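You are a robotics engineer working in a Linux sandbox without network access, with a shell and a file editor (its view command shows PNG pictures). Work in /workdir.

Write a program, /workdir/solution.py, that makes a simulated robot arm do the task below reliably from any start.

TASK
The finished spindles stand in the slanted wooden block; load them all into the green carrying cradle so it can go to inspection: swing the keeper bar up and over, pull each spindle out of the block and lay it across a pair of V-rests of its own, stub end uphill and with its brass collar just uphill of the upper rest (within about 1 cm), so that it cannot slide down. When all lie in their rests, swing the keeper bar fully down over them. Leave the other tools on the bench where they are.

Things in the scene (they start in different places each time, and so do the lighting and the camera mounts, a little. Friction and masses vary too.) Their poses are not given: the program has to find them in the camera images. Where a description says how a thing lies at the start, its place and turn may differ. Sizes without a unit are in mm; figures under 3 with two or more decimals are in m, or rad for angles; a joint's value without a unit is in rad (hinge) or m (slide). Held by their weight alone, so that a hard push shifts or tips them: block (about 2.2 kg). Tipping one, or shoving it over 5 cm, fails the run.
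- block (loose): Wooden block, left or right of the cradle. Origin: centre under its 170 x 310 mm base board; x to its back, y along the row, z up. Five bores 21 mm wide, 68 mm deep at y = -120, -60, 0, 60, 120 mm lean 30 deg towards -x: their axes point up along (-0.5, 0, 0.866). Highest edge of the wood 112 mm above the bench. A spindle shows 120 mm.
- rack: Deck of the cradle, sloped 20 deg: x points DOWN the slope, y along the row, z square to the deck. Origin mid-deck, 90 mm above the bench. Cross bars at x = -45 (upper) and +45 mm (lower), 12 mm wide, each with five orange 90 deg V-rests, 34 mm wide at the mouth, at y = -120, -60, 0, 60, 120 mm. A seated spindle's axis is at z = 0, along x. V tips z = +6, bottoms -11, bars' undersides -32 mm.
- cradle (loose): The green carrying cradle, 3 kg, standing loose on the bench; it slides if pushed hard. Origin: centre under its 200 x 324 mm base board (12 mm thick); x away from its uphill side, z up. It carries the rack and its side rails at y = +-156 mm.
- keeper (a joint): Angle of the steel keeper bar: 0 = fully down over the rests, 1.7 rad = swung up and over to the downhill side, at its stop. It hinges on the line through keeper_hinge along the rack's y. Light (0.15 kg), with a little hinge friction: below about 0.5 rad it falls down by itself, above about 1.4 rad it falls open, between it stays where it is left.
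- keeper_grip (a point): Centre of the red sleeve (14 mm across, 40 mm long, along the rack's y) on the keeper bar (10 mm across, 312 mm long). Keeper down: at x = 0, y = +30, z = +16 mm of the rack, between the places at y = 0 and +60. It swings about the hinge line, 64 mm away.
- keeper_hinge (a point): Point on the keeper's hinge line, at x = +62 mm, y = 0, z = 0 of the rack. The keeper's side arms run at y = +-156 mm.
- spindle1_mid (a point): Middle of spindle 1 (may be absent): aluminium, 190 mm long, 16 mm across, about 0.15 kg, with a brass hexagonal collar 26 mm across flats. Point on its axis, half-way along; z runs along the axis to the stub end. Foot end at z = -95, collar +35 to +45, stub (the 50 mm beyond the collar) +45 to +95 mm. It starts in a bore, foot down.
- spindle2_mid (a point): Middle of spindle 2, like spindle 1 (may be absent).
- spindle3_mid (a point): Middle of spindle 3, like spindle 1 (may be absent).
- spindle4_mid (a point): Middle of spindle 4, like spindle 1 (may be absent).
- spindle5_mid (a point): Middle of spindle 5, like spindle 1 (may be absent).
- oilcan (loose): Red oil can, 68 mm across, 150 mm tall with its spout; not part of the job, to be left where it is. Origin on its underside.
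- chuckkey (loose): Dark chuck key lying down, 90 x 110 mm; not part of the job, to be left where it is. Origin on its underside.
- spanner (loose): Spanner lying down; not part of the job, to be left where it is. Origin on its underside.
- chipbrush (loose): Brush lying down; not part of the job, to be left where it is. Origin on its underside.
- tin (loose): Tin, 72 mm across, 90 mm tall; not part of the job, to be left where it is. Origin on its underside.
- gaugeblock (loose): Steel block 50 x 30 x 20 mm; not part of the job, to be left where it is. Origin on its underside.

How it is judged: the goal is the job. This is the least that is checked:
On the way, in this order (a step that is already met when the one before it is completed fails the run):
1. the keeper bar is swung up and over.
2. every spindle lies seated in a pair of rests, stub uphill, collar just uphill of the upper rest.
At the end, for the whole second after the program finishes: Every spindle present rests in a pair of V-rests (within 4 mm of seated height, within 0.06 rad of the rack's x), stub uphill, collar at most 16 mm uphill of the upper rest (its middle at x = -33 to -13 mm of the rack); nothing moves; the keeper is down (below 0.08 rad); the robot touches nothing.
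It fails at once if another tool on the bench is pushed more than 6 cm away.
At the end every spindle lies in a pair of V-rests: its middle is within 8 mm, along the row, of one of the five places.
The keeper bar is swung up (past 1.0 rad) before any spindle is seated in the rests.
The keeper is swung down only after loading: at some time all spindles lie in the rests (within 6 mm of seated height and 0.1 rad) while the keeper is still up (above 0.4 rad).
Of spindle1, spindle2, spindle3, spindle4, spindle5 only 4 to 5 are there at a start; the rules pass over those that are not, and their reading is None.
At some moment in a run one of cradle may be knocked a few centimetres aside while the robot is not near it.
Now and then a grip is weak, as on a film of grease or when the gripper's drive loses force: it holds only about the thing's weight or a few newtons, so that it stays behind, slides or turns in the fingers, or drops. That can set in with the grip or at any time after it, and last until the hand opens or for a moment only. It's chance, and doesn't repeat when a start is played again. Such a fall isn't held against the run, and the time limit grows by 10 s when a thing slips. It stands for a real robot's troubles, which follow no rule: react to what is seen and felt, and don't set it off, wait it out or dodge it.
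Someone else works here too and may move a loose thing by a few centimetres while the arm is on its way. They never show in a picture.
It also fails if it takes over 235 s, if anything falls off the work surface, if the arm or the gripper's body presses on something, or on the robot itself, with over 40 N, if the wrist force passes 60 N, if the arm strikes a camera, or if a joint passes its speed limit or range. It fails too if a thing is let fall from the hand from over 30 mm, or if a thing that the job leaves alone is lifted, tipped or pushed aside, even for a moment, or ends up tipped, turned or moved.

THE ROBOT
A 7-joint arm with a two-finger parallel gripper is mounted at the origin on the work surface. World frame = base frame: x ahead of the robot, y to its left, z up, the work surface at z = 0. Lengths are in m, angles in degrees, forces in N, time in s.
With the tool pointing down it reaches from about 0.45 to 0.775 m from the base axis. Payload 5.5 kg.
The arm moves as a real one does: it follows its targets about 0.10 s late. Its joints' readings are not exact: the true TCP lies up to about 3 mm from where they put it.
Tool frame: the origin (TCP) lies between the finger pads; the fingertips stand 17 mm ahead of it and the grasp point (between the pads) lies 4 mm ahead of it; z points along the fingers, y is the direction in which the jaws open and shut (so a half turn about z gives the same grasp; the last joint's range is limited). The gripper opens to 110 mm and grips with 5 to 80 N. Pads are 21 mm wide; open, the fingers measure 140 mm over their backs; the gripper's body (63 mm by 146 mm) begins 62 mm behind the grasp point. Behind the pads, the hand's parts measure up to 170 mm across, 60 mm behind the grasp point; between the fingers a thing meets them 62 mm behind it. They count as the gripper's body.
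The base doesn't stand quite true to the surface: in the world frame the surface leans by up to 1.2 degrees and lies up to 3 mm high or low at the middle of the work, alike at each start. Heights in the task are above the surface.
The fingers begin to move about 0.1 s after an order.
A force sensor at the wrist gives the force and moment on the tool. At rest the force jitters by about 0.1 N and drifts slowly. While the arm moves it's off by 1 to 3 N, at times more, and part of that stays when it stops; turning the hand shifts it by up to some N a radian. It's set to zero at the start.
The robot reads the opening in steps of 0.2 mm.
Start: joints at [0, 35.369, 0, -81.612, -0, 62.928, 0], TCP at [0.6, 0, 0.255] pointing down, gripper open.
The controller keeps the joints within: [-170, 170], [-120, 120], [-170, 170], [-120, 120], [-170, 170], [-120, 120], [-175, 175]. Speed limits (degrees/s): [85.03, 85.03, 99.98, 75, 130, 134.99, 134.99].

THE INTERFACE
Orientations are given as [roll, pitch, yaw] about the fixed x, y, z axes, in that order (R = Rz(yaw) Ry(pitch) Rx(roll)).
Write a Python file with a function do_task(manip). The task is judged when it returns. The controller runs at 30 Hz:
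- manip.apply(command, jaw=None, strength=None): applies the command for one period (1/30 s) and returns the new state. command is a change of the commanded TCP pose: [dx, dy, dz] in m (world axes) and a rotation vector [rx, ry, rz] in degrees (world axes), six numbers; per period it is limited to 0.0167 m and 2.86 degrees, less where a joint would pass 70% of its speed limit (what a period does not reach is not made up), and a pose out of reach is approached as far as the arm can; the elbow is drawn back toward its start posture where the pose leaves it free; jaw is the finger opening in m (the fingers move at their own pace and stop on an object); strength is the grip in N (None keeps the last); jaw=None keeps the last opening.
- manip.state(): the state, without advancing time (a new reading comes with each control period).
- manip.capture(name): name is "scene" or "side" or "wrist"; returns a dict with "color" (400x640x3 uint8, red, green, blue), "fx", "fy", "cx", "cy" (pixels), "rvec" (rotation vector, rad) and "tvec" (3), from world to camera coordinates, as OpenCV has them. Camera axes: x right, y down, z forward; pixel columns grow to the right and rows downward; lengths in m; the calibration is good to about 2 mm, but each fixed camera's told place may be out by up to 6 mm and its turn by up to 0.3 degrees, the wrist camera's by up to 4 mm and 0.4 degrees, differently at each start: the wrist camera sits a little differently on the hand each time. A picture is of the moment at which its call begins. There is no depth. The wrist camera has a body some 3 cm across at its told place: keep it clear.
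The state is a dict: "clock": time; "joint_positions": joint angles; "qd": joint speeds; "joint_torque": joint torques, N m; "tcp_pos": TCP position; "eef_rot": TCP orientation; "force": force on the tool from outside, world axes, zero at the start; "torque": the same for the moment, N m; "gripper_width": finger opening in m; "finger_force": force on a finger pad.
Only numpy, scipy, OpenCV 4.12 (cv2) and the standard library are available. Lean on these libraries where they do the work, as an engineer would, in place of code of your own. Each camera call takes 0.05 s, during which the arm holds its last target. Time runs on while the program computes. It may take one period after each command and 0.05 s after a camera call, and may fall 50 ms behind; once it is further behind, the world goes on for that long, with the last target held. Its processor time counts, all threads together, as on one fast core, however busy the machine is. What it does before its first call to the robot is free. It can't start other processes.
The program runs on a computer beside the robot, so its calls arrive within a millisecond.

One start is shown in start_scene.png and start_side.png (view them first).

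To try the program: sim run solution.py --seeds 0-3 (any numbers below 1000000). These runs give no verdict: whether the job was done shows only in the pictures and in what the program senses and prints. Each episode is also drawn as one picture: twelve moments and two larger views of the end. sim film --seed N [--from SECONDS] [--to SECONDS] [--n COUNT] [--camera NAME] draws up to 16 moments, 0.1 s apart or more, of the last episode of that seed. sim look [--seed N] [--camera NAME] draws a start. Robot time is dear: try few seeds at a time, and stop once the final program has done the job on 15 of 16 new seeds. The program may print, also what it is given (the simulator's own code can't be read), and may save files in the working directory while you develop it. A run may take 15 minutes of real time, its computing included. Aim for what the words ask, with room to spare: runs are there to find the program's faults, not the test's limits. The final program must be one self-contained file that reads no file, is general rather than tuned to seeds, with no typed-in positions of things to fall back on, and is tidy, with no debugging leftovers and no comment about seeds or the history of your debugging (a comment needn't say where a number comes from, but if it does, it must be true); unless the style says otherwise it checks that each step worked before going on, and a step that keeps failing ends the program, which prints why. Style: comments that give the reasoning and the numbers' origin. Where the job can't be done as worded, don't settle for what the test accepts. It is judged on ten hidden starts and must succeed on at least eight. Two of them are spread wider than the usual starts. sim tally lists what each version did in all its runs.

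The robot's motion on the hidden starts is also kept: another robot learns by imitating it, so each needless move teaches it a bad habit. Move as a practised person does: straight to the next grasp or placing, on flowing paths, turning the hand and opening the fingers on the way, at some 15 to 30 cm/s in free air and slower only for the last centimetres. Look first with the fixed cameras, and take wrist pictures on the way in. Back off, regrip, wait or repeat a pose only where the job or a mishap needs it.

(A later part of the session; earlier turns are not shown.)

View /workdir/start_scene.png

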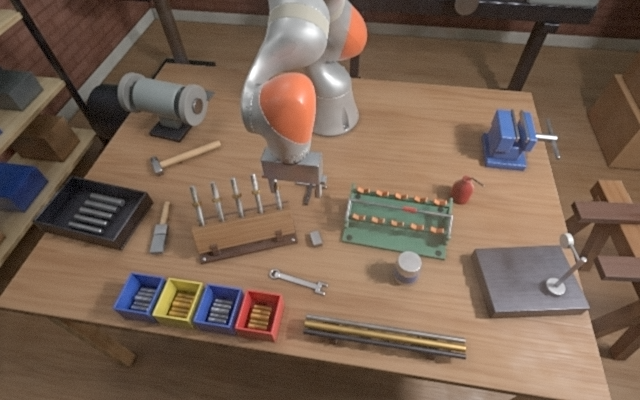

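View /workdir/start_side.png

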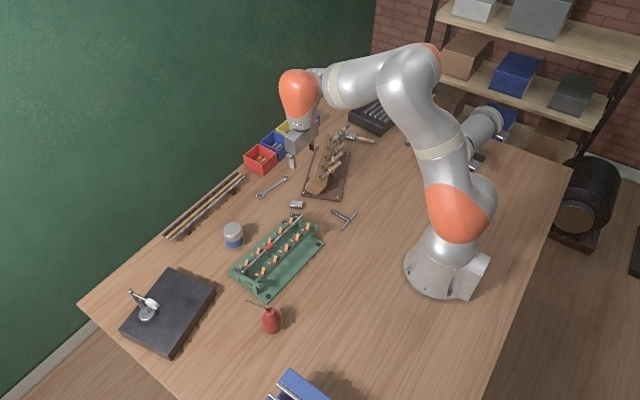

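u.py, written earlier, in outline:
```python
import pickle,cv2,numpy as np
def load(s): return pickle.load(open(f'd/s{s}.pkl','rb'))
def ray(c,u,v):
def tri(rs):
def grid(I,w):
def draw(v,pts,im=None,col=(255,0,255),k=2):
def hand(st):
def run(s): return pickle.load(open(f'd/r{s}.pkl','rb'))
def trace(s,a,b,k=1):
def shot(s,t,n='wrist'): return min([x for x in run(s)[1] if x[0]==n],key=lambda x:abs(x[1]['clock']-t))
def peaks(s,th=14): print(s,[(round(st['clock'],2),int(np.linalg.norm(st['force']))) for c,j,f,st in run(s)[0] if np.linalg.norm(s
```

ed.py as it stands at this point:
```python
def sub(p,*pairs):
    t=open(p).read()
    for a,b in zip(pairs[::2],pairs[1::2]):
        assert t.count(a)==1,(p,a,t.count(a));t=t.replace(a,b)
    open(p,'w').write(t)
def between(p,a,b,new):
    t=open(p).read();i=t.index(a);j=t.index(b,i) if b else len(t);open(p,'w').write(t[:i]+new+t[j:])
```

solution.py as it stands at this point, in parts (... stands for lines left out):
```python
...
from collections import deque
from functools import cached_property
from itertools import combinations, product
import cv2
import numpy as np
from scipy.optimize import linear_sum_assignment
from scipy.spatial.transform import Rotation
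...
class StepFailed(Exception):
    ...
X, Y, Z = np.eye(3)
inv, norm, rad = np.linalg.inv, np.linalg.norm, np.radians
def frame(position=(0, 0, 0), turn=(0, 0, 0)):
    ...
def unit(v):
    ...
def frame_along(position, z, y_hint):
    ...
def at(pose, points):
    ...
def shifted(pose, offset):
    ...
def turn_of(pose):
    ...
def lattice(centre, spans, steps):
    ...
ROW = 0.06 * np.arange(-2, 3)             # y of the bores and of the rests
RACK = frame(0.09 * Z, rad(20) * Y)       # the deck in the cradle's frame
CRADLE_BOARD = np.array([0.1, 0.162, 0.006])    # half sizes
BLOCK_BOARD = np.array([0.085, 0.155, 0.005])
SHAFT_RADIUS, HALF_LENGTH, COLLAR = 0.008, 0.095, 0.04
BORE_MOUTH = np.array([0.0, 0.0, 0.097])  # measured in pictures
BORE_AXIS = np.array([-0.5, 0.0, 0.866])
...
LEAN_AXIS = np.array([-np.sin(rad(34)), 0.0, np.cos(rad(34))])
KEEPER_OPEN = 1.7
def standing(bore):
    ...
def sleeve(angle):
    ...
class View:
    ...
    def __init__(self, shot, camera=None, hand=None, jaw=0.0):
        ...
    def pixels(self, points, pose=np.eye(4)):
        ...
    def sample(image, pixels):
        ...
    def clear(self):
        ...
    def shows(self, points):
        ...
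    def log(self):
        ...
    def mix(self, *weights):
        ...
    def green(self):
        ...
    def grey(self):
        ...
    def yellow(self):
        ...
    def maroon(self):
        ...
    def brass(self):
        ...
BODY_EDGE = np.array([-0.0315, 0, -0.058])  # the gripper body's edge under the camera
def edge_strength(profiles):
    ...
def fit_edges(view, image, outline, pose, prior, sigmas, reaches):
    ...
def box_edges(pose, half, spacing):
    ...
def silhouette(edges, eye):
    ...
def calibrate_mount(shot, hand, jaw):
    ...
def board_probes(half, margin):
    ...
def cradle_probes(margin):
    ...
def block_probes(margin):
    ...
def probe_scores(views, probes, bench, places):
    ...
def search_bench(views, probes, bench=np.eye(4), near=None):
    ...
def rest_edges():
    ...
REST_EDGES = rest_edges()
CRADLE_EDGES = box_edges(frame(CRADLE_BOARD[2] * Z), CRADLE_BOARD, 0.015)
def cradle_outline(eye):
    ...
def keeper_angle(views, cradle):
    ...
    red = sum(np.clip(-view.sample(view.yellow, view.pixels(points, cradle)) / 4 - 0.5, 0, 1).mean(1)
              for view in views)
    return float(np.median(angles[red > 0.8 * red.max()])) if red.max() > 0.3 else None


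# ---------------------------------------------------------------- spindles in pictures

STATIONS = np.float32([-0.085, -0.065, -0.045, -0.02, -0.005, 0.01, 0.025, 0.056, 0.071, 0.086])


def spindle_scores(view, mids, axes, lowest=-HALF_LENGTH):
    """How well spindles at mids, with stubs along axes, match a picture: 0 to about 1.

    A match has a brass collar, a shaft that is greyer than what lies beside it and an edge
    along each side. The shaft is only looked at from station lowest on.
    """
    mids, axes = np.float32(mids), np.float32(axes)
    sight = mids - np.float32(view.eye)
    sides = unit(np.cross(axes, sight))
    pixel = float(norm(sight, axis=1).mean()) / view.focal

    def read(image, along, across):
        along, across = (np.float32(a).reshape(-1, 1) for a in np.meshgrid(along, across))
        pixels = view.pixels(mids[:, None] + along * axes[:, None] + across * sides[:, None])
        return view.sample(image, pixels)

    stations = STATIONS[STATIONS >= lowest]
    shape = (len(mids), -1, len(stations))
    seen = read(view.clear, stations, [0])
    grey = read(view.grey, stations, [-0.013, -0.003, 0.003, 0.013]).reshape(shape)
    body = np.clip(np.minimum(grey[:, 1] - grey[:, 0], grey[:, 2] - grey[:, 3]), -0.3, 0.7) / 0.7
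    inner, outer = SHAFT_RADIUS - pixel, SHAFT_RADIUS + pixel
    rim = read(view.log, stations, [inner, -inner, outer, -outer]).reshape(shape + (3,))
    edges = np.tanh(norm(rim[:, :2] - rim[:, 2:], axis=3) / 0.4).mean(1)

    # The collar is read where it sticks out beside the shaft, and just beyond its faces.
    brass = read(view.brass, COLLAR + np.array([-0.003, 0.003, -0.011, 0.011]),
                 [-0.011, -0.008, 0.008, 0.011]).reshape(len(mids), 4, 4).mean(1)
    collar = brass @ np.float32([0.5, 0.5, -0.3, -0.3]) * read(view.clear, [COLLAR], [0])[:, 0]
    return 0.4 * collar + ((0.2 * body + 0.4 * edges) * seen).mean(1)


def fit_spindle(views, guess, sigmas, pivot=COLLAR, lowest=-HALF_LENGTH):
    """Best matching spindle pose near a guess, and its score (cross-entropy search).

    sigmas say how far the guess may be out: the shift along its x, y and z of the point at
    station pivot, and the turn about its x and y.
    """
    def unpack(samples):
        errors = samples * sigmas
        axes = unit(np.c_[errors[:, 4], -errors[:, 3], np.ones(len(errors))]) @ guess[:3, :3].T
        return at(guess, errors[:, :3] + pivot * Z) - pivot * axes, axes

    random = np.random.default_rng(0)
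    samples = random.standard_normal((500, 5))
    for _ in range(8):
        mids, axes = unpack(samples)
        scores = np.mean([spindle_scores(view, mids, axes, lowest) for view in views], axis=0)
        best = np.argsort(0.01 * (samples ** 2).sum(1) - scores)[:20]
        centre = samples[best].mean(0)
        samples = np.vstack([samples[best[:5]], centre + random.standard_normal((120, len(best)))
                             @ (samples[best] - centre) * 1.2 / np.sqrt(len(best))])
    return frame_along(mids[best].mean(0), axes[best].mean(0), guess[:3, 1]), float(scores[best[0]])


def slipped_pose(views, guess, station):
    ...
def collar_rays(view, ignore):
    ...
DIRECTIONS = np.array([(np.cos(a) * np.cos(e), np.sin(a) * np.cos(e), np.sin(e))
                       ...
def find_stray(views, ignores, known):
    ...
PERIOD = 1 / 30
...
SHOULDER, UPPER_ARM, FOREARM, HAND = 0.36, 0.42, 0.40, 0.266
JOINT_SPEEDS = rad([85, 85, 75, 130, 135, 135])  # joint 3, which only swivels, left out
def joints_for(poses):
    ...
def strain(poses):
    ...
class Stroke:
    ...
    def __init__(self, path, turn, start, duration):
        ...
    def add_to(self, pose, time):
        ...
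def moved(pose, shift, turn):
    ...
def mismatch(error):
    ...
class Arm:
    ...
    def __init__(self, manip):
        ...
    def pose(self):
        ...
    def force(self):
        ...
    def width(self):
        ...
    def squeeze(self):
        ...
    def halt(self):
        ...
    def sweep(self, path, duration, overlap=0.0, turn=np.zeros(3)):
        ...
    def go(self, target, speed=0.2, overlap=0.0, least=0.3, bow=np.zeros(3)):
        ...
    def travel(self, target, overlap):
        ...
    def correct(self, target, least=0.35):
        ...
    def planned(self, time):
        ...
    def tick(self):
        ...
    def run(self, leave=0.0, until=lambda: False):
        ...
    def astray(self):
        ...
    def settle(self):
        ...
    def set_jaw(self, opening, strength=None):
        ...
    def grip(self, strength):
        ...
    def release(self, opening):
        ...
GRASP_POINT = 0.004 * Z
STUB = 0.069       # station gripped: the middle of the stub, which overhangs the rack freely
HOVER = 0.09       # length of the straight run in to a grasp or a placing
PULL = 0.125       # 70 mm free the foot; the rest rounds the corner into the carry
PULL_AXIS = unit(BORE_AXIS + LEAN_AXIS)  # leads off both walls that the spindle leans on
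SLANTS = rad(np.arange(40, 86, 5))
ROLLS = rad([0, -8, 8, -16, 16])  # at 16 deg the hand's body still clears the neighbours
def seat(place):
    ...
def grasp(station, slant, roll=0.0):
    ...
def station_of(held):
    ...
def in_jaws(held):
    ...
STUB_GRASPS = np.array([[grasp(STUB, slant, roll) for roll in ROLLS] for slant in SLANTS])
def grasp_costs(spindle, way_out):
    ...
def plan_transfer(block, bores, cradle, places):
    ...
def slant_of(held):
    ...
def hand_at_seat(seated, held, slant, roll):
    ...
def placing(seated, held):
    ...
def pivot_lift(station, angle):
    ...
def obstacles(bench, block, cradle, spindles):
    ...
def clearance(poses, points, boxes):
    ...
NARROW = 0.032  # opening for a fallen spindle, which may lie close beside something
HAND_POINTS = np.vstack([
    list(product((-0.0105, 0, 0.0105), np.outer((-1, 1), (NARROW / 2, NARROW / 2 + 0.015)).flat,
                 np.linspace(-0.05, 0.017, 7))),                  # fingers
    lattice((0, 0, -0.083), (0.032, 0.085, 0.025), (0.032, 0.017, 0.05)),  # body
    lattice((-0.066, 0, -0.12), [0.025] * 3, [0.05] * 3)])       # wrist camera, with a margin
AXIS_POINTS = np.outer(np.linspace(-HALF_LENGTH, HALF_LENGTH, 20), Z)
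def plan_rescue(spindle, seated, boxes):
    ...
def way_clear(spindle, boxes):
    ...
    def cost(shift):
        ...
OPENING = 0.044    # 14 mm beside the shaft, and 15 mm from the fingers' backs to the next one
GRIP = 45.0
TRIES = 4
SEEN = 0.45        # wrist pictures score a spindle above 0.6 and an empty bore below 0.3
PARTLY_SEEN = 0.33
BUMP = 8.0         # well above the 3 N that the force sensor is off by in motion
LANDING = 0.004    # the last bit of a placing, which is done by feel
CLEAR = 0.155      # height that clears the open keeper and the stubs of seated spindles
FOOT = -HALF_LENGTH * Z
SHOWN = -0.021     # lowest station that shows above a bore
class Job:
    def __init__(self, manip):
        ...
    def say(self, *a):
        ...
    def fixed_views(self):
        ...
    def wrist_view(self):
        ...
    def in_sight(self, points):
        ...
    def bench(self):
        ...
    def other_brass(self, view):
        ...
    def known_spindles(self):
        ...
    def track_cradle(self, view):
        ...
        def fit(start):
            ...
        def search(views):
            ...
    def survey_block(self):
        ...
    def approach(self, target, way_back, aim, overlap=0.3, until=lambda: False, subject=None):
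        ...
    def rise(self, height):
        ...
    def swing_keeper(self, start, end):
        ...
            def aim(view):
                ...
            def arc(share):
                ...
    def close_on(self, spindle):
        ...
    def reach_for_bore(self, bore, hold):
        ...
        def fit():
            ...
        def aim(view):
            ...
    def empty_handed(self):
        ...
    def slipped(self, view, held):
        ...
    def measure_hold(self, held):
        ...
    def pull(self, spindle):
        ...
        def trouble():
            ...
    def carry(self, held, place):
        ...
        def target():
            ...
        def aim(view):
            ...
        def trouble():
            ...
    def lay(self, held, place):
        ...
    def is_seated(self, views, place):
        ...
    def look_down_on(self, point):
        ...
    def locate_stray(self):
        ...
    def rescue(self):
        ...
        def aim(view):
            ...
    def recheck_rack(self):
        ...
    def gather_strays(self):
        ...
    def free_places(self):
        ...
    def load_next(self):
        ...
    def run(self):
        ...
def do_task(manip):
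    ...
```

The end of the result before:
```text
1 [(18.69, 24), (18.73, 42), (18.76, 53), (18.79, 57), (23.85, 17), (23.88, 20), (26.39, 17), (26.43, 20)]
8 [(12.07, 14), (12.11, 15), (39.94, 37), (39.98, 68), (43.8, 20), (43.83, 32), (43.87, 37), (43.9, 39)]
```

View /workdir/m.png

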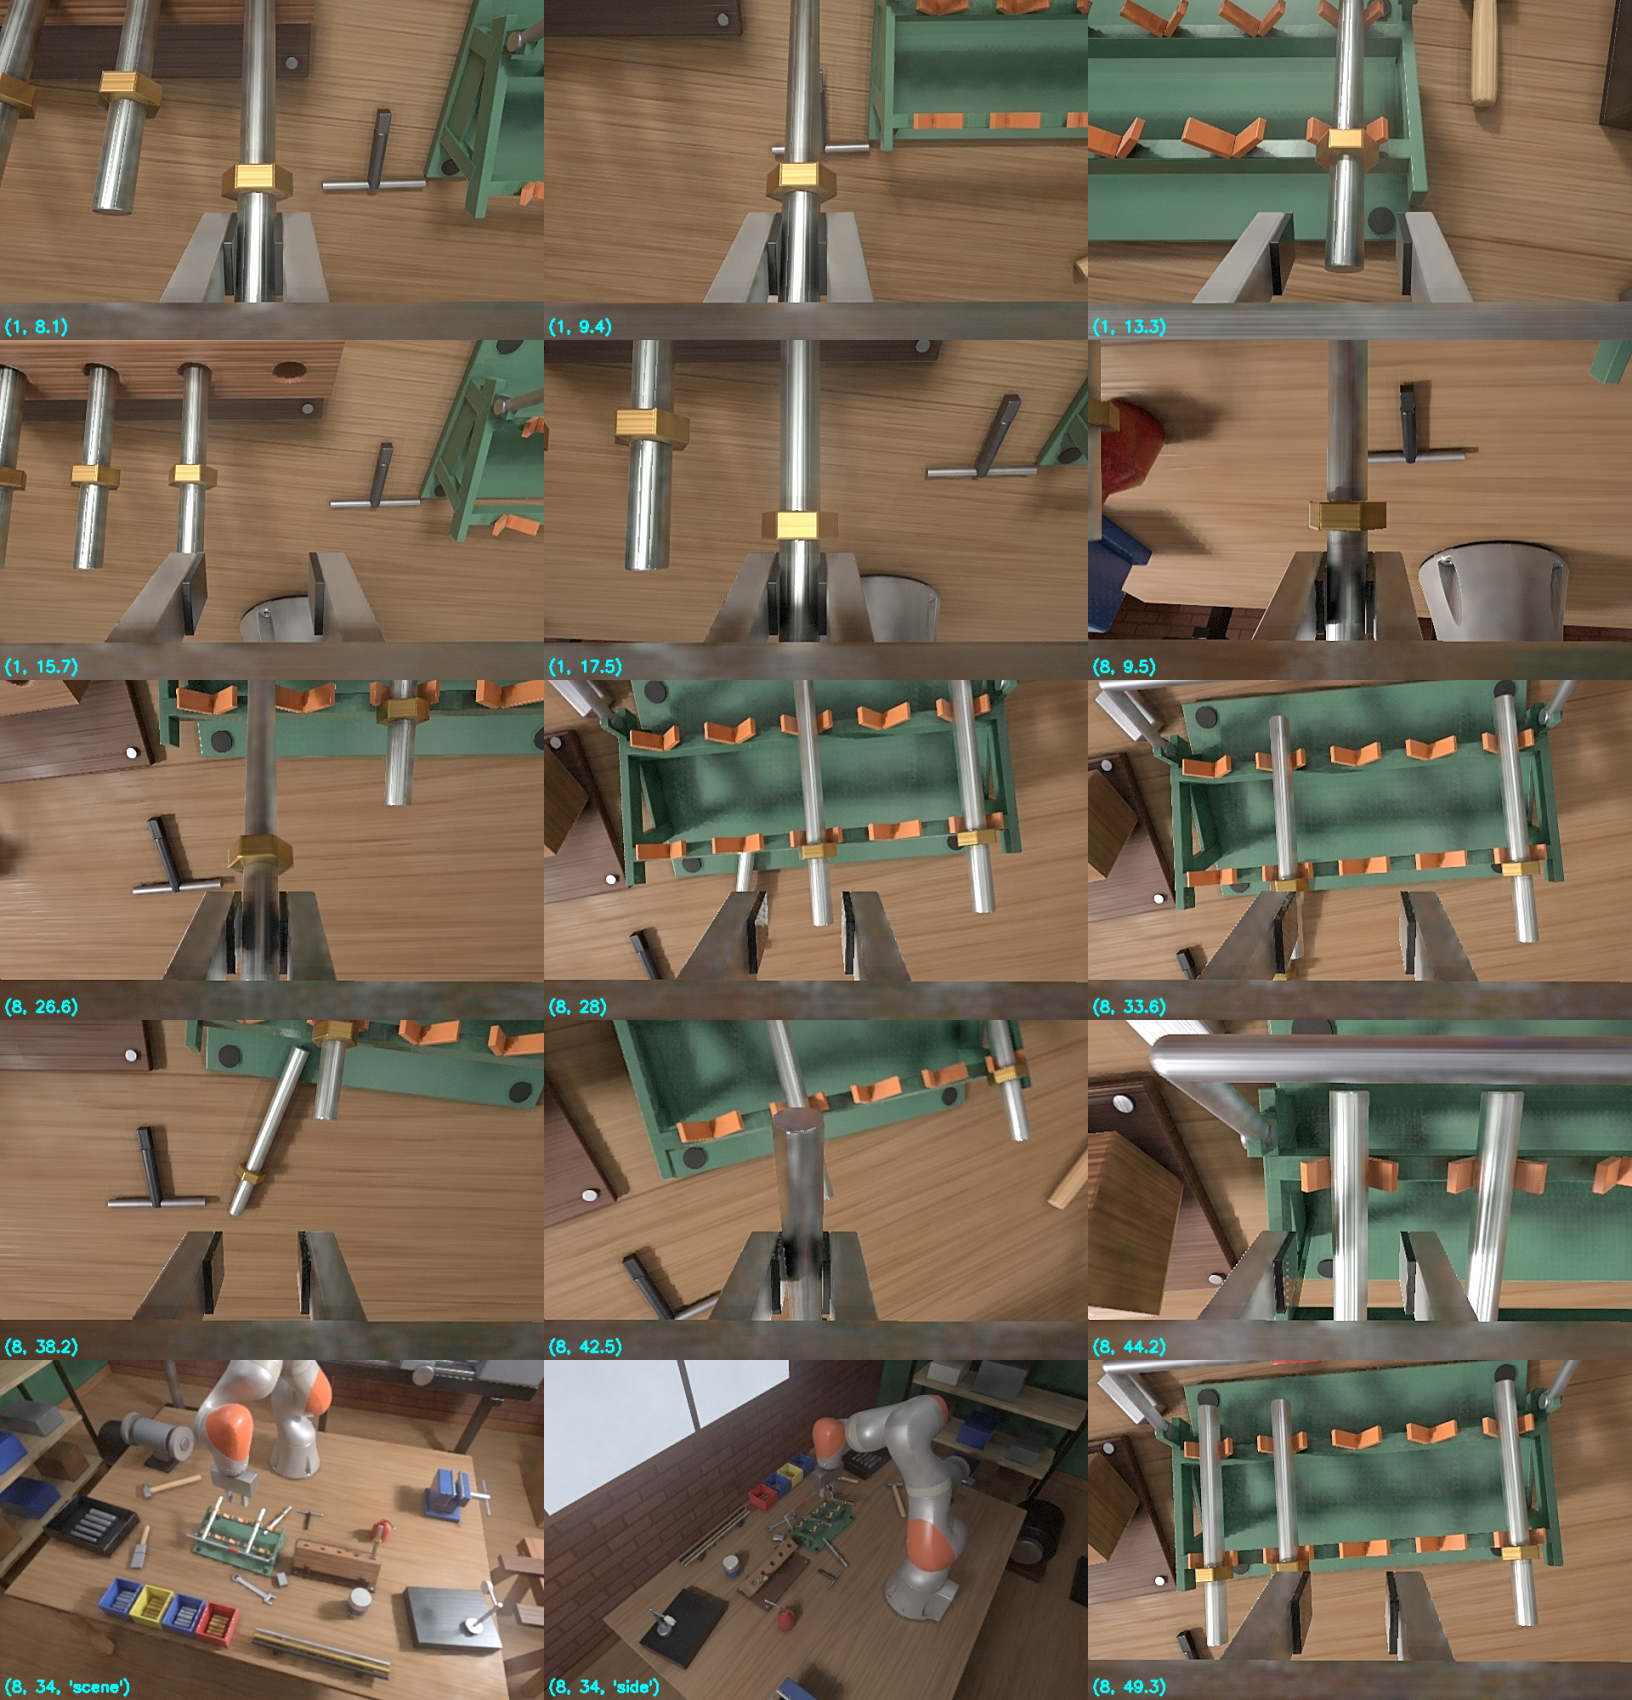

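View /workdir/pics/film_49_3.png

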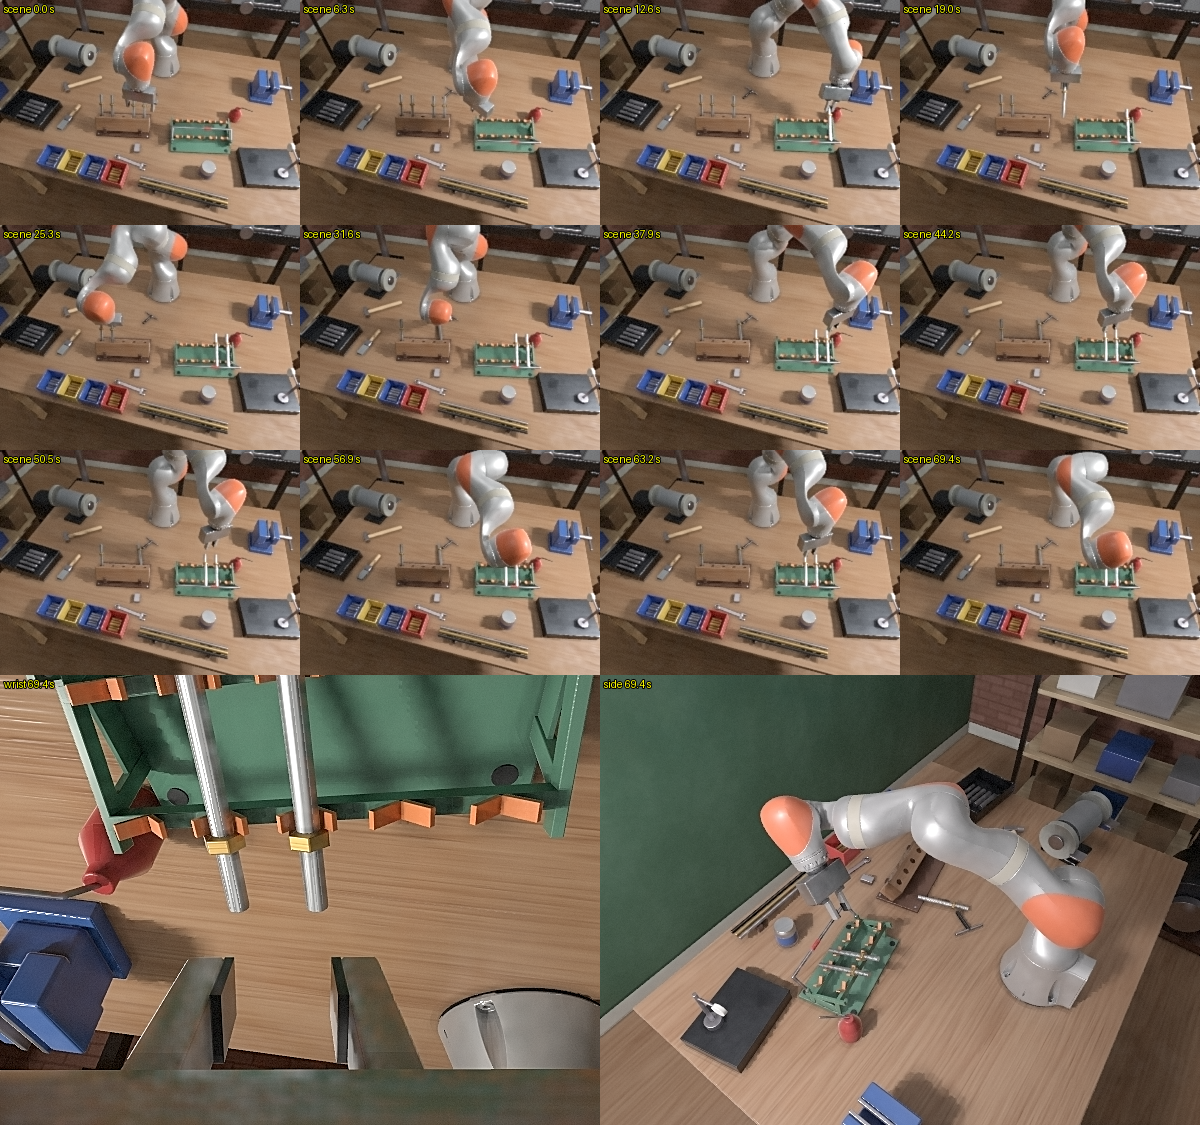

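```bash
cd /workdir; cp d/r1.pkl d/ok1.pkl; cp d/r8.pkl d/ok8.pkl; cat > t5.py <<'E'
from u import *
from solution import *
for s in(0,1,8,22,23):
  log,sh=pickle.load(open(f'd/ok{s}.pkl','rb'));M=calibrate_mount(sh[2][2],hand(sh[2][1]),.1106)
  B,_=search_bench([View(sh[i][2]) for i in(0,1)],block_probes,frame((0,0,-.007),rad(-.9)*Y))
  W=[(st,View(c,hand(st)@M,hand(st),st['gripper_width'])) for n,st,c in sh if n=='wrist']
  grips=[log[i+7][3] for i in range(1,len(log)) if log[i][1]==0 and log[i-1][1]>.03]
  for k,g in enumerate(grips):
    H=hand(g)
    if H[2,3]<.15: continue
    b=np.argmin([norm(at(B@standing(b),STUB*Z)-H[:3,3]) for b in range(5)]);G=B@standing(b);G=shifted(G,at(H,GRASP_POINT)-at(G,STUB*Z))
    pre=[v for st,v in W if st['clock']<g['clock'] and st['gripper_width']>.03][-2:]
    r=[fit_spindle(V,G,[.005,.006,.006,.02,.01],lowest=SHOWN) for V in(pre[:1],pre[1:],pre)]
    print(s,b,*[f'{(1e3*(at(inv(G)@S,.04*Z)-.04*Z)).round(1)} {sc:.2f}' for S,sc in r])
    held=in_jaws(inv(H)@r[2][0])
    for st,v in W:
        if g['clock']<st['clock']<(grips[k+1]['clock'] if k+1<len(grips) else 1e3) and st['gripper_width']<.0165:
            gs=v.hand@held;sta=station_of(held)
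            sl,sg=lattice((0.014, 0.6), (0.02, 0.8), (0.002, 0.1)).T
            axes = np.c_[np.sin(sg), 0 * sg, np.cos(sg)] @ gs[:3, :3].T;mids = at(gs, sta * Z) - (sta + sl)[:, None] * axes
            sc=spindle_scores(v,mids,axes).reshape(17,-1)
            N,ns=fit_spindle([v],gs,[0.002, 0.001, 0.002, 0.01, 0.01], sta);F,fs=slipped_pose([v],gs,sta)
            print('     %.1f'%st['clock'],(100*sc.max(1)[:13]).astype(int),'near %.2f dz %.1f far %.2f %.0f'%(ns,1e3*(inv(gs)@N)[2,3],fs,np.degrees(turn_of(inv(gs)@F)[1])))
E
python3 - <<'E'
from ed import *
between('src/d_spindle.py','    def read(image','def fit_spindle','''    def read(image, along, across, toward=0.0):
        """Values at stations along the axis, offset across it and toward the camera."""
        rings = (np.float32(across)[:, None] * sides[:, None]
                 + np.float32(toward).reshape(-1, 1) * fronts[:, None])
        centres = mids[:, None] + np.float32(along)[:, None] * axes[:, None]
        pixels = view.pixels(rings[:, :, None] + centres[:, None])
        values = view.sample(image, pixels.reshape(len(mids), -1, 2))
        return values.reshape(pixels.shape[:3] + image.shape[2:])

    stations = STATIONS[STATIONS >= lowest]
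    seen = read(view.clear, np.append(stations, COLLAR), [0])[:, 0]
    grey = read(view.grey, stations, [-0.002, 0.002, -0.014, 0.014])
    body = np.clip((grey[:, :2] - grey[:, 2:]).min(1), -0.3, 0.7) / 0.7

    # The glint along a shaft has stronger edges than the shaft itself, but it has no calm
    # background just outside them.
    radii = SHAFT_RADIUS + np.array([-pixel, pixel, 2 * pixel + 0.002])
    rim = read(view.log, stations, np.outer(radii, (-1, 1)).ravel())
    steps = np.sqrt(np.square(rim[:, :4] - rim[:, 2:]) @ np.ones(3, np.float32))
    edges = (steps[:, :2] / (steps[:, :2] + steps[:, 2:] + 0.08)).mean(1)

    # The collar is read round the side that faces the camera, and just beyond its two faces.
    around = rad([-55, -20, 20, 55])
    brass = read(view.brass, COLLAR + np.array([-0.0035, 0.0035, -0.009, 0.009]),
                 0.012 * np.sin(around), 0.011 * np.cos(around)).mean(1)
    collar = brass @ np.float32([0.5, 0.5, -0.25, -0.25])
    return 0.35 * collar * seen[:, -1] + ((0.15 * body + 0.8 * (edges - 0.2)) * seen[:, :-1]).mean(1)


''')
sub('src/d_spindle.py','    pixel = float','    fronts = np.cross(axes, sides)\n    pixel = float')
E
cat src/*.py > solution.py; OMP_NUM_THREADS=1 python3 t5.py; python3 -c "
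from u import *
trace(8,39.7,40.2)"
```

```text
0 4 [0.6 0.3 3.4] 0.67 [ 3.8 -0.1  6.2] 0.83 [-0.   0.1  3.2] 0.72
     8.1 [50 61 57 47 43 41 40 38 37 36 31 34 33] near 0.64 dz -1.3 far 0.64 -3
     9.6 [54 62 59 53 51 50 46 38 37 39 37 31 29] near 0.66 dz -1.3 far 0.69 -3
     10.1 [52 60 61 55 50 48 46 40 36 37 35 31 28] near 0.63 dz 0.3 far 0.67 -3
0 3 [-2.5 -0.5  0.1] 0.71 [-1.5  0.1  2.5] 0.73 [-0.3  0.1  1.1] 0.71
     15.3 [46 55 60 54 47 41 37 36 35 38 36 33 28] near 0.63 dz 0.6 far 0.64 -3
     16.8 [52 61 65 58 55 49 46 41 37 39 38 30 26] near 0.67 dz 0.7 far 0.67 0
     17.4 [51 59 61 56 51 47 43 44 37 37 36 32 26] near 0.66 dz 0.6 far 0.66 -3
0 2 [-2.8 -0.9 -2.2] 0.71 [ 3.4 -0.   5.8] 0.80 [0.8 0.1 1.8] 0.70
     22.9 [49 59 61 60 56 45 42 38 39 37 34 34 32] near 0.66 dz 0.1 far 0.64 -3
     24.4 [52 64 62 58 53 48 45 39 40 41 34 31 26] near 0.69 dz -0.6 far 0.69 -3
     25.0 [51 62 63 53 52 48 47 42 41 39 37 29 25] near 0.67 dz 0.0 far 0.67 -0
0 0 [-2.1 -0.8  0.4] 0.70 [2.3 0.6 3.5] 0.78 [-0.   0.2  2.3] 0.73
     30.8 [47 53 59 58 56 50 46 42 40 39 36 30 30] near 0.65 dz -0.4 far 0.65 -2
     32.5 [54 61 63 54 51 47 41 37 36 40 33 28 24] near 0.68 dz -1.3 far 0.69 -3
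     33.0 [54 61 66 54 56 50 47 38 38 41 33 27 24] near 0.71 dz -1.9 far 0.71 -2
1 0 [-5.9  1.9 -0.5] 0.65 [-1.   0.3  3.2] 0.79 [-2.   0.4  2.3] 0.69
     8.1 [34 45 56 56 59 59 56 52 46 45 39 33 27] near 0.60 dz -2.1 far 0.64 11
     9.3 [30 33 41 54 50 45 42 37 29 28 24 24 20] near 0.55 dz -1.4 far 0.62 5
     11.1 [29 34 36 49 47 44 43 42 32 31 29 27 19] near 0.48 dz -3.1 far 0.52 5
     11.7 [33 40 39 48 48 45 42 43 33 33 31 28 23] near 0.44 dz -2.3 far 0.57 3
1 1 [-6.6  1.8 -0.5] 0.77 [ 1.5 -0.4  4.1] 0.56 [ 1.4 -0.3  3.3] 0.62
     17.4 [23 29 33 34 36 40 43 44 40 35 36 35 31] near 0.39 dz 1.4 far 0.49 25
     17.7 [26 31 32 34 37 40 44 44 43 37 36 35 30] near 0.38 dz -0.8 far 0.49 26
1 1 [-2.2  0.6  2.4] 0.72 [ 1.6 -0.4  4.2] 0.56 [ 1.5 -0.4  3.6] 0.62
     20.0 [34 33 40 39 42 41 45 48 42 37 40 36 31] near 0.42 dz -0.0 far 0.52 25
     20.3 [35 34 41 38 42 43 47 48 43 40 41 36 32] near 0.42 dz -0.0 far 0.53 26
1 1 [-6.3  1.7 -0.4] 0.76 [ 1.6 -0.4  4.2] 0.56 [ 1.4 -0.3  4. ] 0.62
     22.5 [33 32 39 36 42 43 46 45 44 39 38 35 32] near 0.41 dz -0.2 far 0.51 26
     22.8 [35 34 40 38 43 45 46 45 46 41 39 37 34] near 0.43 dz -0.3 far 0.53 27
1 1 [-6.8  1.8 -0.5] 0.76 [ 1.6 -0.4  4.2] 0.56 [ 1.5 -0.3  2.1] 0.61
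     25.1 [33 32 39 37 42 44 46 45 44 39 38 36 33] near 0.41 dz 1.7 far 0.51 26
     25.4 [33 34 39 37 44 44 46 44 46 41 39 37 34] near 0.42 dz 1.6 far 0.52 26
8 0 [0.4 0.1 0.2] 0.76 [ 0.  -0.4 -0.4] 0.85 [ 1.9 -0.6  0.3] 0.79
     9.5 [48 53 57 56 51 53 54 62 60 54 45 39 36] near 0.59 dz -0.2 far 0.65 31
     10.7 [50 54 57 54 54 56 55 56 60 57 51 46 42] near 0.58 dz -0.6 far 0.63 34
     11.3 [48 52 56 57 54 54 54 55 58 53 44 43 42] near 0.59 dz -1.1 far 0.61 34
8 2 [ 2.9 -0.4  4.1] 0.63 [ 1.9 -0.3  2.4] 0.85 [ 3.1 -0.4  3. ] 0.73
     16.0 [44 45 57 51 50 49 48 46 44 40 38 35 30] near 0.58 dz -0.4 far 0.59 -0
     18.4 [47 44 57 54 45 45 45 42 40 41 41 39 36] near 0.58 dz -0.3 far 0.58 -0
     18.9 [45 47 55 53 46 47 49 44 42 41 41 38 34] near 0.57 dz -0.6 far 0.58 -0
8 3 [ 1.1 -0.1  0.9] 0.69 [-1.7 -0.1 -0.2] 0.86 [ 2.2 -0.7  1. ] 0.74
     24.4 [48 52 56 53 48 52 51 51 48 47 41 36 33] near 0.59 dz -1.3 far 0.62 -0
     26.5 [36 37 39 36 45 49 48 47 43 38 37 42 35] near 0.41 dz -0.4 far 0.59 26
     26.8 [ 8  7  9  7 10  2  1  1  2  1  2  0  0] near 0.04 dz -0.2 far 0.19 11
8 4 [-1.2  0.8  2.8] 0.67 [ 0.3 -0.4  1.6] 0.70 [ 1.2 -0.6  1.7] 0.67
     53.1 [49 54 52 55 52 49 51 49 42 40 36 30 27] near 0.57 dz 0.6 far 0.56 8
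     55.6 [50 54 60 49 52 50 56 53 44 42 41 38 34] near 0.60 dz -0.1 far 0.60 -0
     56.2 [55 57 62 49 54 52 57 54 46 45 40 35 33] near 0.62 dz 0.1 far 0.62 -0
22 0 [ 1.2 -0.5  1.6] 0.73 [-1.1  0.4  1.3] 0.87 [-0.   0.2  0.9] 0.79
     8.3 [48 51 60 56 51 49 49 54 45 41 35 33 30] near 0.63 dz -0.9 far 0.64 0
     10.6 [48 52 55 53 49 53 59 54 46 40 37 33 28] near 0.58 dz -0.5 far 0.68 23
     11.1 [50 55 57 52 51 53 59 55 46 39 37 34 29] near 0.62 dz 0.2 far 0.67 23
22 1 [-2.9  1.3  1.8] 0.84 [-1.6  0.5  0.2] 0.85 [-0.7  0.3  2.3] 0.83
     16.8 [50 54 58 54 48 48 46 48 42 35 34 34 32] near 0.63 dz -1.2 far 0.64 -0
     19.1 [58 52 51 49 49 52 49 46 43 39 34 32 29] near 0.54 dz -2.0 far 0.55 -3
     19.6 [52 54 55 51 47 47 48 46 42 38 37 36 33] near 0.58 dz -1.3 far 0.59 -3
22 2 [-2.   0.9  0.7] 0.79 [-3.8  0.9  0.7] 0.87 [-0.2  0.2  1.7] 0.82
     25.6 [46 53 62 56 49 49 47 45 38 31 29 28 27] near 0.65 dz -0.9 far 0.65 -0
     27.7 [43 46 52 49 49 50 46 44 40 39 37 33 31] near 0.56 dz -1.7 far 0.58 3
     28.3 [53 55 58 55 56 53 50 49 43 41 37 33 31] near 0.61 dz -1.5 far 0.62 -0
22 3 [-0.2  0.2  3.3] 0.77 [0.2 0.1 3.7] 0.81 [-0.1  0.1  3.4] 0.79
     34.7 [44 56 59 57 48 45 45 38 36 33 26 29 28] near 0.61 dz -0.1 far 0.61 -3
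     38.1 [50 58 57 50 49 45 49 46 37 37 30 28 32] near 0.63 dz -0.3 far 0.64 -2
     38.7 [49 61 59 50 50 47 51 45 38 36 29 29 34] near 0.63 dz -0.0 far 0.64 -3
22 4 [-4.4  0.9 -3.8] 0.70 [ 0.1  0.2 -0.9] 0.72 [-0.7  0.2 -0.7] 0.70
     45.2 [50 51 54 49 45 43 39 36 29 26 34 40 23] near 0.61 dz 0.3 far 0.62 -4
     49.2 [51 55 51 55 51 47 39 40 35 36 41 33 24] near 0.55 dz 0.0 far 0.57 6
     49.7 [55 62 51 49 46 47 44 43 34 34 41 32 24] near 0.67 dz 1.7 far 0.66 -6
23 4 [0.5 0.1 1.8] 0.82 [-1.  -0.1  2. ] 0.79 [-0.1  0.   1.8] 0.79
     9.2 [47 50 56 57 52 50 49 46 40 40 37 33 34] near 0.61 dz -0.2 far 0.64 3
     11.5 [51 51 55 58 53 52 53 53 46 44 38 33 27] near 0.60 dz -0.1 far 0.62 6
     12.1 [47 49 54 61 55 51 53 50 45 44 40 36 29] near 0.61 dz -0.0 far 0.66 5
23 3 [0.8 0.8 1.7] 0.68 [ 2.3 -0.1  0.7] 0.77 [-2.3  0.1  0.5] 0.70
     17.1 [47 51 61 54 54 53 45 42 37 37 33 32 34] near 0.63 dz -1.4 far 0.64 -1
     19.4 [52 55 65 58 59 57 52 44 39 36 35 35 31] near 0.66 dz -1.3 far 0.66 -0
     19.9 [53 56 64 61 58 55 46 43 42 37 37 36 32] near 0.66 dz 0.1 far 0.67 2
23 2 [1.2 1.5 2.8] 0.68 [-1.7  0.1  2. ] 0.82 [-4.2  0.3  1. ] 0.73
     24.9 [49 56 65 55 56 52 48 43 39 36 33 27 27] near 0.67 dz -0.1 far 0.67 0
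     27.3 [53 56 65 57 59 57 55 45 40 39 37 34 31] near 0.67 dz 0.6 far 0.67 -0
     27.9 [52 54 68 60 56 56 57 45 41 38 37 34 33] near 0.69 dz -0.0 far 0.70 -0
23 1 [-0.6  0.1  3.9] 0.70 [ 0.9 -0.2  4.8] 0.83 [-1.1 -0.1  3.7] 0.75
     32.8 [49 56 61 52 51 44 41 34 34 37 31 34 29] near 0.65 dz -1.9 far 0.67 -0
     35.2 [50 54 58 61 52 44 42 38 37 35 31 31 30] near 0.66 dz -2.2 far 0.69 -3
     35.8 [49 54 61 56 50 43 41 36 37 36 32 32 31] near 0.67 dz -2.1 far 0.68 -0
39.71 [0.423  0.0226 0.0501] [0.1 0.5 0.3] [ 0.73 -0.14  0.01] w 32.0 ff 0.0 0.032
39.74 [0.4226 0.0202 0.0457] [-0.3  0.2 -0.2] [ 0.74 -0.13  0.02] w 32.0 ff 0.0 0.032
39.77 [0.4222 0.018  0.0417] [-0.1  0.5 -0.7] [ 0.74 -0.13  0.01] w 32.0 ff 0.0 0.032
39.81 [0.4219 0.016  0.038 ] [-0.6 -0.1 -0.9] [ 0.75 -0.16  0.  ] w 32.0 ff 0.0 0.032
39.84 [0.4216 0.0143 0.0349] [-0.1  0.4 -0.7] [ 0.73 -0.15  0.04] w 32.0 ff 0.0 0.032
39.88 [0.4213 0.013  0.0323] [-0.4  0.3 -1.1] [ 0.74 -0.17  0.03] w 32.0 ff 0.0 0.032
39.91 [0.4212 0.0118 0.0304] [-0.2 -0.  -2. ] [ 0.75 -0.14  0.02] w 32.0 ff 0.0 0.0
39.94 [0.4211 0.0112 0.0291] [-2.1 17.7 32.6] [ 1.63  0.8  -0.42] w 32.0 ff 17.1 0.0
39.98 [0.4212 0.0112 0.0286] [-8.6 27.7 62.5] [ 1.22  2.52 -1.03] w 32.0 ff 31.5 0.0
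40.01 [0.4215 0.0113 0.0281] [1.6 2.3 1.7] [ 0.86 -0.25  0.07] w 27.2 ff 0.5 0.0
40.04 [0.4213 0.0108 0.0278] [ 0.  -0.2 -0.4] [ 0.7  -0.14  0.01] w 17.7 ff 0.0 0.0
40.08 [0.4211 0.0104 0.0276] [0.4 0.6 1.3] [ 0.68 -0.13 -0.  ] w 15.1 ff 45.0 0.0
40.11 [0.421  0.0104 0.0275] [0.2 1.5 3.4] [ 0.59 -0.08 -0.02] w 15.1 ff 45.0 0.0
40.14 [0.421  0.0103 0.0275] [-0.2  1.5  4.1] [ 0.58 -0.04 -0.03] w 15.1 ff 45.0 0.0
40.17 [0.421  0.0103 0.0275] [-0.   1.7  4.3] [ 0.58 -0.02 -0.05] w 15.1 ff 45.0 0.0
```

```bash
cd /workdir; python3 - <<'E'
from u import *
I=[];J=[];K=[]
for s,t in((1,8.1),(1,9.3),(1,17.4),(8,9.5),(8,10.7),(22,10.6),(8,26.5)):
    sh=pickle.load(open(f'd/ok{s}.pkl','rb'))[1];c=min([x for x in sh if x[0]=='wrist'],key=lambda x:abs(x[1]['clock']-t))[2]['color']
    im=c[:260,255:360];I.append(cv2.resize(im[:,:,::-1],None,fx=2.3,fy=2,interpolation=0))
    l=np.log(im.astype(np.float32).mean(2)+8)
    g=cv2.blur(cv2.filter2D(l,-1,np.float32([[-1,0,1]])),(1,9))
    h=cv2.blur(cv2.filter2D(l,-1,np.float32([[.5,-1,0,1,-.5]])),(1,9))
    f=lambda g,k:cv2.cvtColor(cv2.resize(np.clip(128+g*k,0,255).astype(np.uint8),None,fx=2.3,fy=2,interpolation=0),8)
    J.append(f(g,500));K.append(f(h,1000))
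cv2.imwrite('m.png',np.vstack([np.hstack(x) for x in(I,J,K)]))
E
```

View /workdir/m.png

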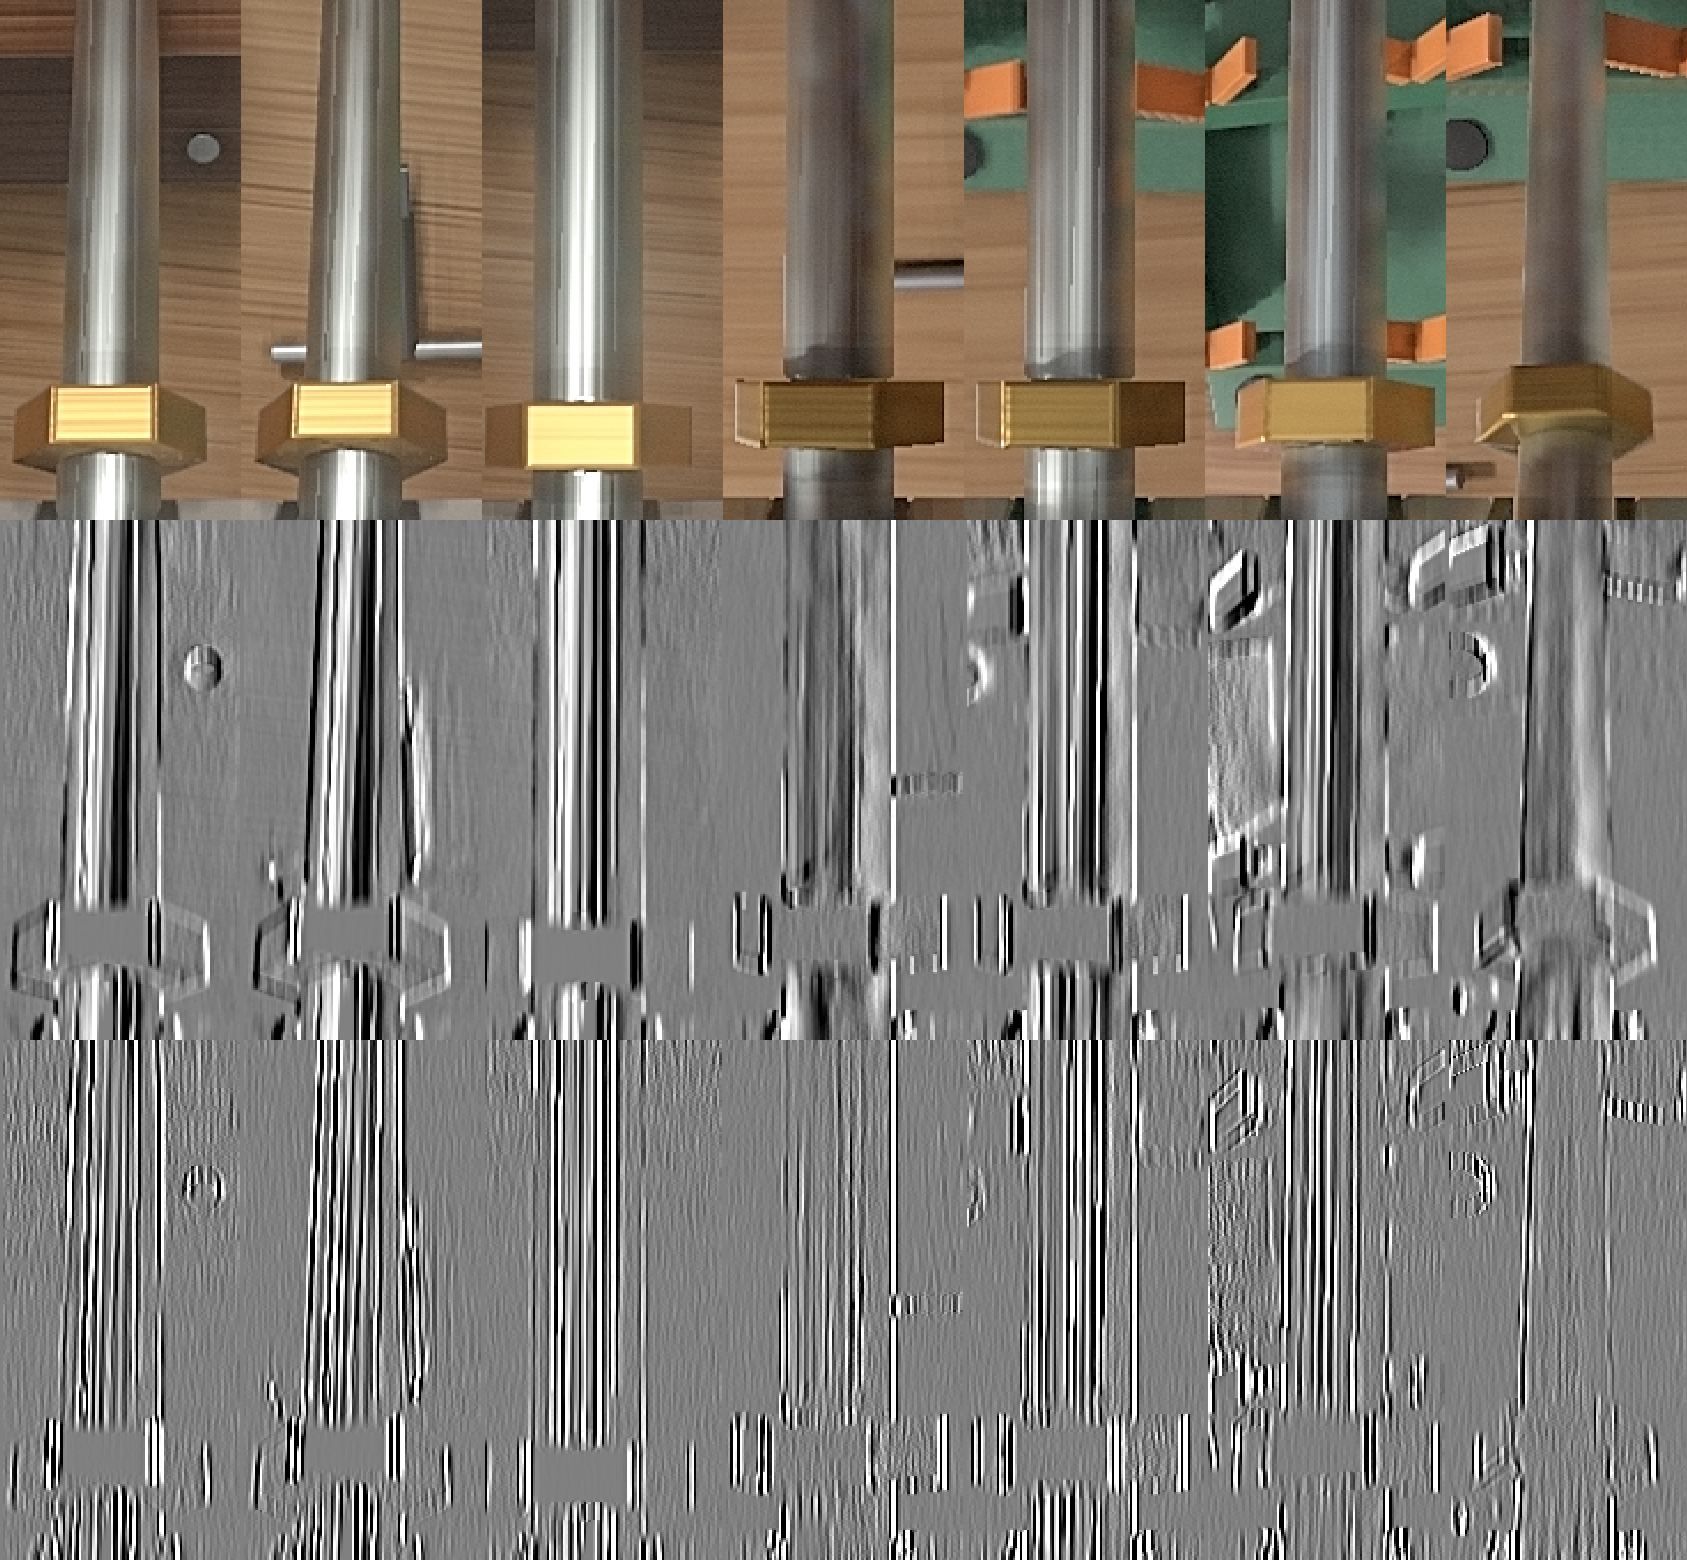

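```bash
cd /workdir; python3 - <<'E'
from ed import *
between('src/d_spindle.py','    radii = ','    # The collar is read','''    radii = SHAFT_RADIUS + pixel * np.array([-1, 1, 2, 3]) + (0, 0, 0.0006, 0.0016)
    rim = read(view.log, stations, np.outer(radii, (-1, 1)).ravel())
    steps = np.sqrt(np.square(rim[:, :6] - rim[:, 2:]) @ np.ones(3, np.float32))
    step = np.minimum(steps[:, :2], PP[0])
    edges = (step / (step + PP[1] * (steps[:, 2:4] + steps[:, 4:]) + PP[2])).mean(1)

''')
sub('src/d_spindle.py','rad([-55, -20, 20, 55])','rad([-40, -15, 15, 40])','STATIONS = np','PP=[.3,1,.02]\nSTATIONS = np')
E
cat src/*.py > solution.py; cat > t6.py <<'E'
from u import *
from solution import *
import solution
D=[]
for s in(0,1,8,22,23):
  log,sh=pickle.load(open(f'd/ok{s}.pkl','rb'));M=calibrate_mount(sh[2][2],hand(sh[2][1]),.1106)
  B,_=search_bench([View(sh[i][2]) for i in(0,1)],block_probes,frame((0,0,-.007),rad(-.9)*Y))
  W=[(st,View(c,hand(st)@M,hand(st),st['gripper_width'])) for n,st,c in sh if n=='wrist']
  grips=[log[i+7][3] for i in range(1,len(log)) if log[i][1]==0 and log[i-1][1]>.03]
  for k,g in enumerate(grips):
    H=hand(g)
    if H[2,3]<.15: continue
    b=np.argmin([norm(at(B@standing(b),STUB*Z)-H[:3,3]) for b in range(5)]);G=B@standing(b);G=shifted(G,at(H,GRASP_POINT)-at(G,STUB*Z))
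    held=in_jaws(inv(H)@G)
    for st,v in W:
        t=st['clock']
        if g['clock']<t<(grips[k+1]['clock'] if k+1<len(grips) else 1e3) and st['gripper_width']<.0165 and not(s==1 and(9<t<13 or t>21)) and not(s==8 and 26<t<28):
            gs=v.hand@held;sta=station_of(held)
            L=lattice((0.004, 0.4,0), (0.012, 0.5,.0006), (0.002, 0.1,.0006));sl,sg,dy=L.T
            axes = np.c_[np.sin(sg), 0 * sg, np.cos(sg)] @ gs[:3, :3].T;mids = at(gs, sta * Z) - (sta + sl)[:, None] * axes+dy[:,None]*gs[:3,1]
            D.append((s,t,v,mids,axes,sg))
for P in product((.08,.15,.3,1),(.5,1,2),(.01,.04)):
    solution.PP[:]=P;m=[];a=[]
    for s,t,v,mi,ax,sg in D:
        sc=spindle_scores(v,mi,ax);m.append(sc[sg<.11].max()-sc[sg>.29].max());a.append(sc[sg<.11].max())
    print(P,np.sort(m)[:5].round(2),np.median(m).round(2),np.percentile(a,[0,50]).round(2),D[np.argmin(m)][:2])
E
OMP_NUM_THREADS=1 python3 t6.py
```

```text
(0.08, 0.5, 0.01) [-0.07 -0.05 -0.04 -0.04 -0.04] 0.02 [0.44 0.55] (22, 10.5917)
(0.08, 0.5, 0.04) [-0.05 -0.04 -0.04 -0.03 -0.03] 0.02 [0.41 0.51] (22, 10.5917)
(0.08, 1, 0.01) [-0.06 -0.02 -0.02 -0.01 -0.01] 0.04 [0.39 0.49] (22, 10.5917)
(0.08, 1, 0.04) [-0.05 -0.02 -0.02 -0.01 -0.01] 0.03 [0.37 0.47] (22, 10.5917)
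(0.08, 2, 0.01) [-0.04 -0.01 -0.01 -0.    0.  ] 0.05 [0.34 0.44] (22, 10.5917)
(0.08, 2, 0.04) [-0.04 -0.01 -0.01 -0.    0.  ] 0.04 [0.33 0.42] (22, 10.5917)
(0.15, 0.5, 0.01) [-0.08 -0.06 -0.06 -0.05 -0.05] 0.02 [0.47 0.6 ] (22, 10.5917)
(0.15, 0.5, 0.04) [-0.06 -0.05 -0.05 -0.04 -0.04] 0.02 [0.44 0.56] (22, 10.5917)
(0.15, 1, 0.01) [-0.05 -0.03 -0.03 -0.03 -0.02] 0.04 [0.42 0.54] (22, 10.5917)
(0.15, 1, 0.04) [-0.04 -0.03 -0.03 -0.02 -0.02] 0.04 [0.4  0.52] (22, 10.5917)
(0.15, 2, 0.01) [-0.04 -0.01 -0.01 -0.01 -0.01] 0.05 [0.37 0.48] (22, 10.5917)
(0.15, 2, 0.04) [-0.04 -0.01 -0.01 -0.01 -0.  ] 0.05 [0.36 0.47] (22, 10.5917)
(0.3, 0.5, 0.01) [-0.09 -0.07 -0.07 -0.06 -0.05] 0.03 [0.48 0.63] (1, 20.275)
(0.3, 0.5, 0.04) [-0.08 -0.06 -0.06 -0.05 -0.05] 0.04 [0.45 0.61] (1, 20.275)
(0.3, 1, 0.01) [-0.06 -0.05 -0.04 -0.04 -0.02] 0.05 [0.44 0.58] (1, 20.275)
(0.3, 1, 0.04) [-0.05 -0.04 -0.03 -0.03 -0.02] 0.05 [0.41 0.56] (1, 20.275)
(0.3, 2, 0.01) [-0.03 -0.03 -0.03 -0.01 -0.  ] 0.06 [0.38 0.52] (1, 20.275)
(0.3, 2, 0.04) [-0.03 -0.02 -0.02 -0.01 -0.01] 0.06 [0.37 0.51] (1, 17.7333)
(1, 0.5, 0.01) [-0.08 -0.07 -0.06 -0.05 -0.05] 0.04 [0.48 0.67] (1, 20.275)
(1, 0.5, 0.04) [-0.07 -0.06 -0.06 -0.05 -0.04] 0.04 [0.45 0.65] (1, 20.275)
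(1, 1, 0.01) [-0.05 -0.05 -0.03 -0.02 -0.02] 0.07 [0.44 0.61] (1, 20.275)
(1, 1, 0.04) [-0.04 -0.04 -0.03 -0.02 -0.02] 0.06 [0.42 0.59] (1, 17.7333)
(1, 2, 0.01) [-0.03 -0.02 -0.   -0.    0.  ] 0.08 [0.39 0.55] (1, 17.7333)
(1, 2, 0.04) [-0.03 -0.02 -0.   -0.   -0.  ] 0.07 [0.37 0.54] (1, 17.7333)
```

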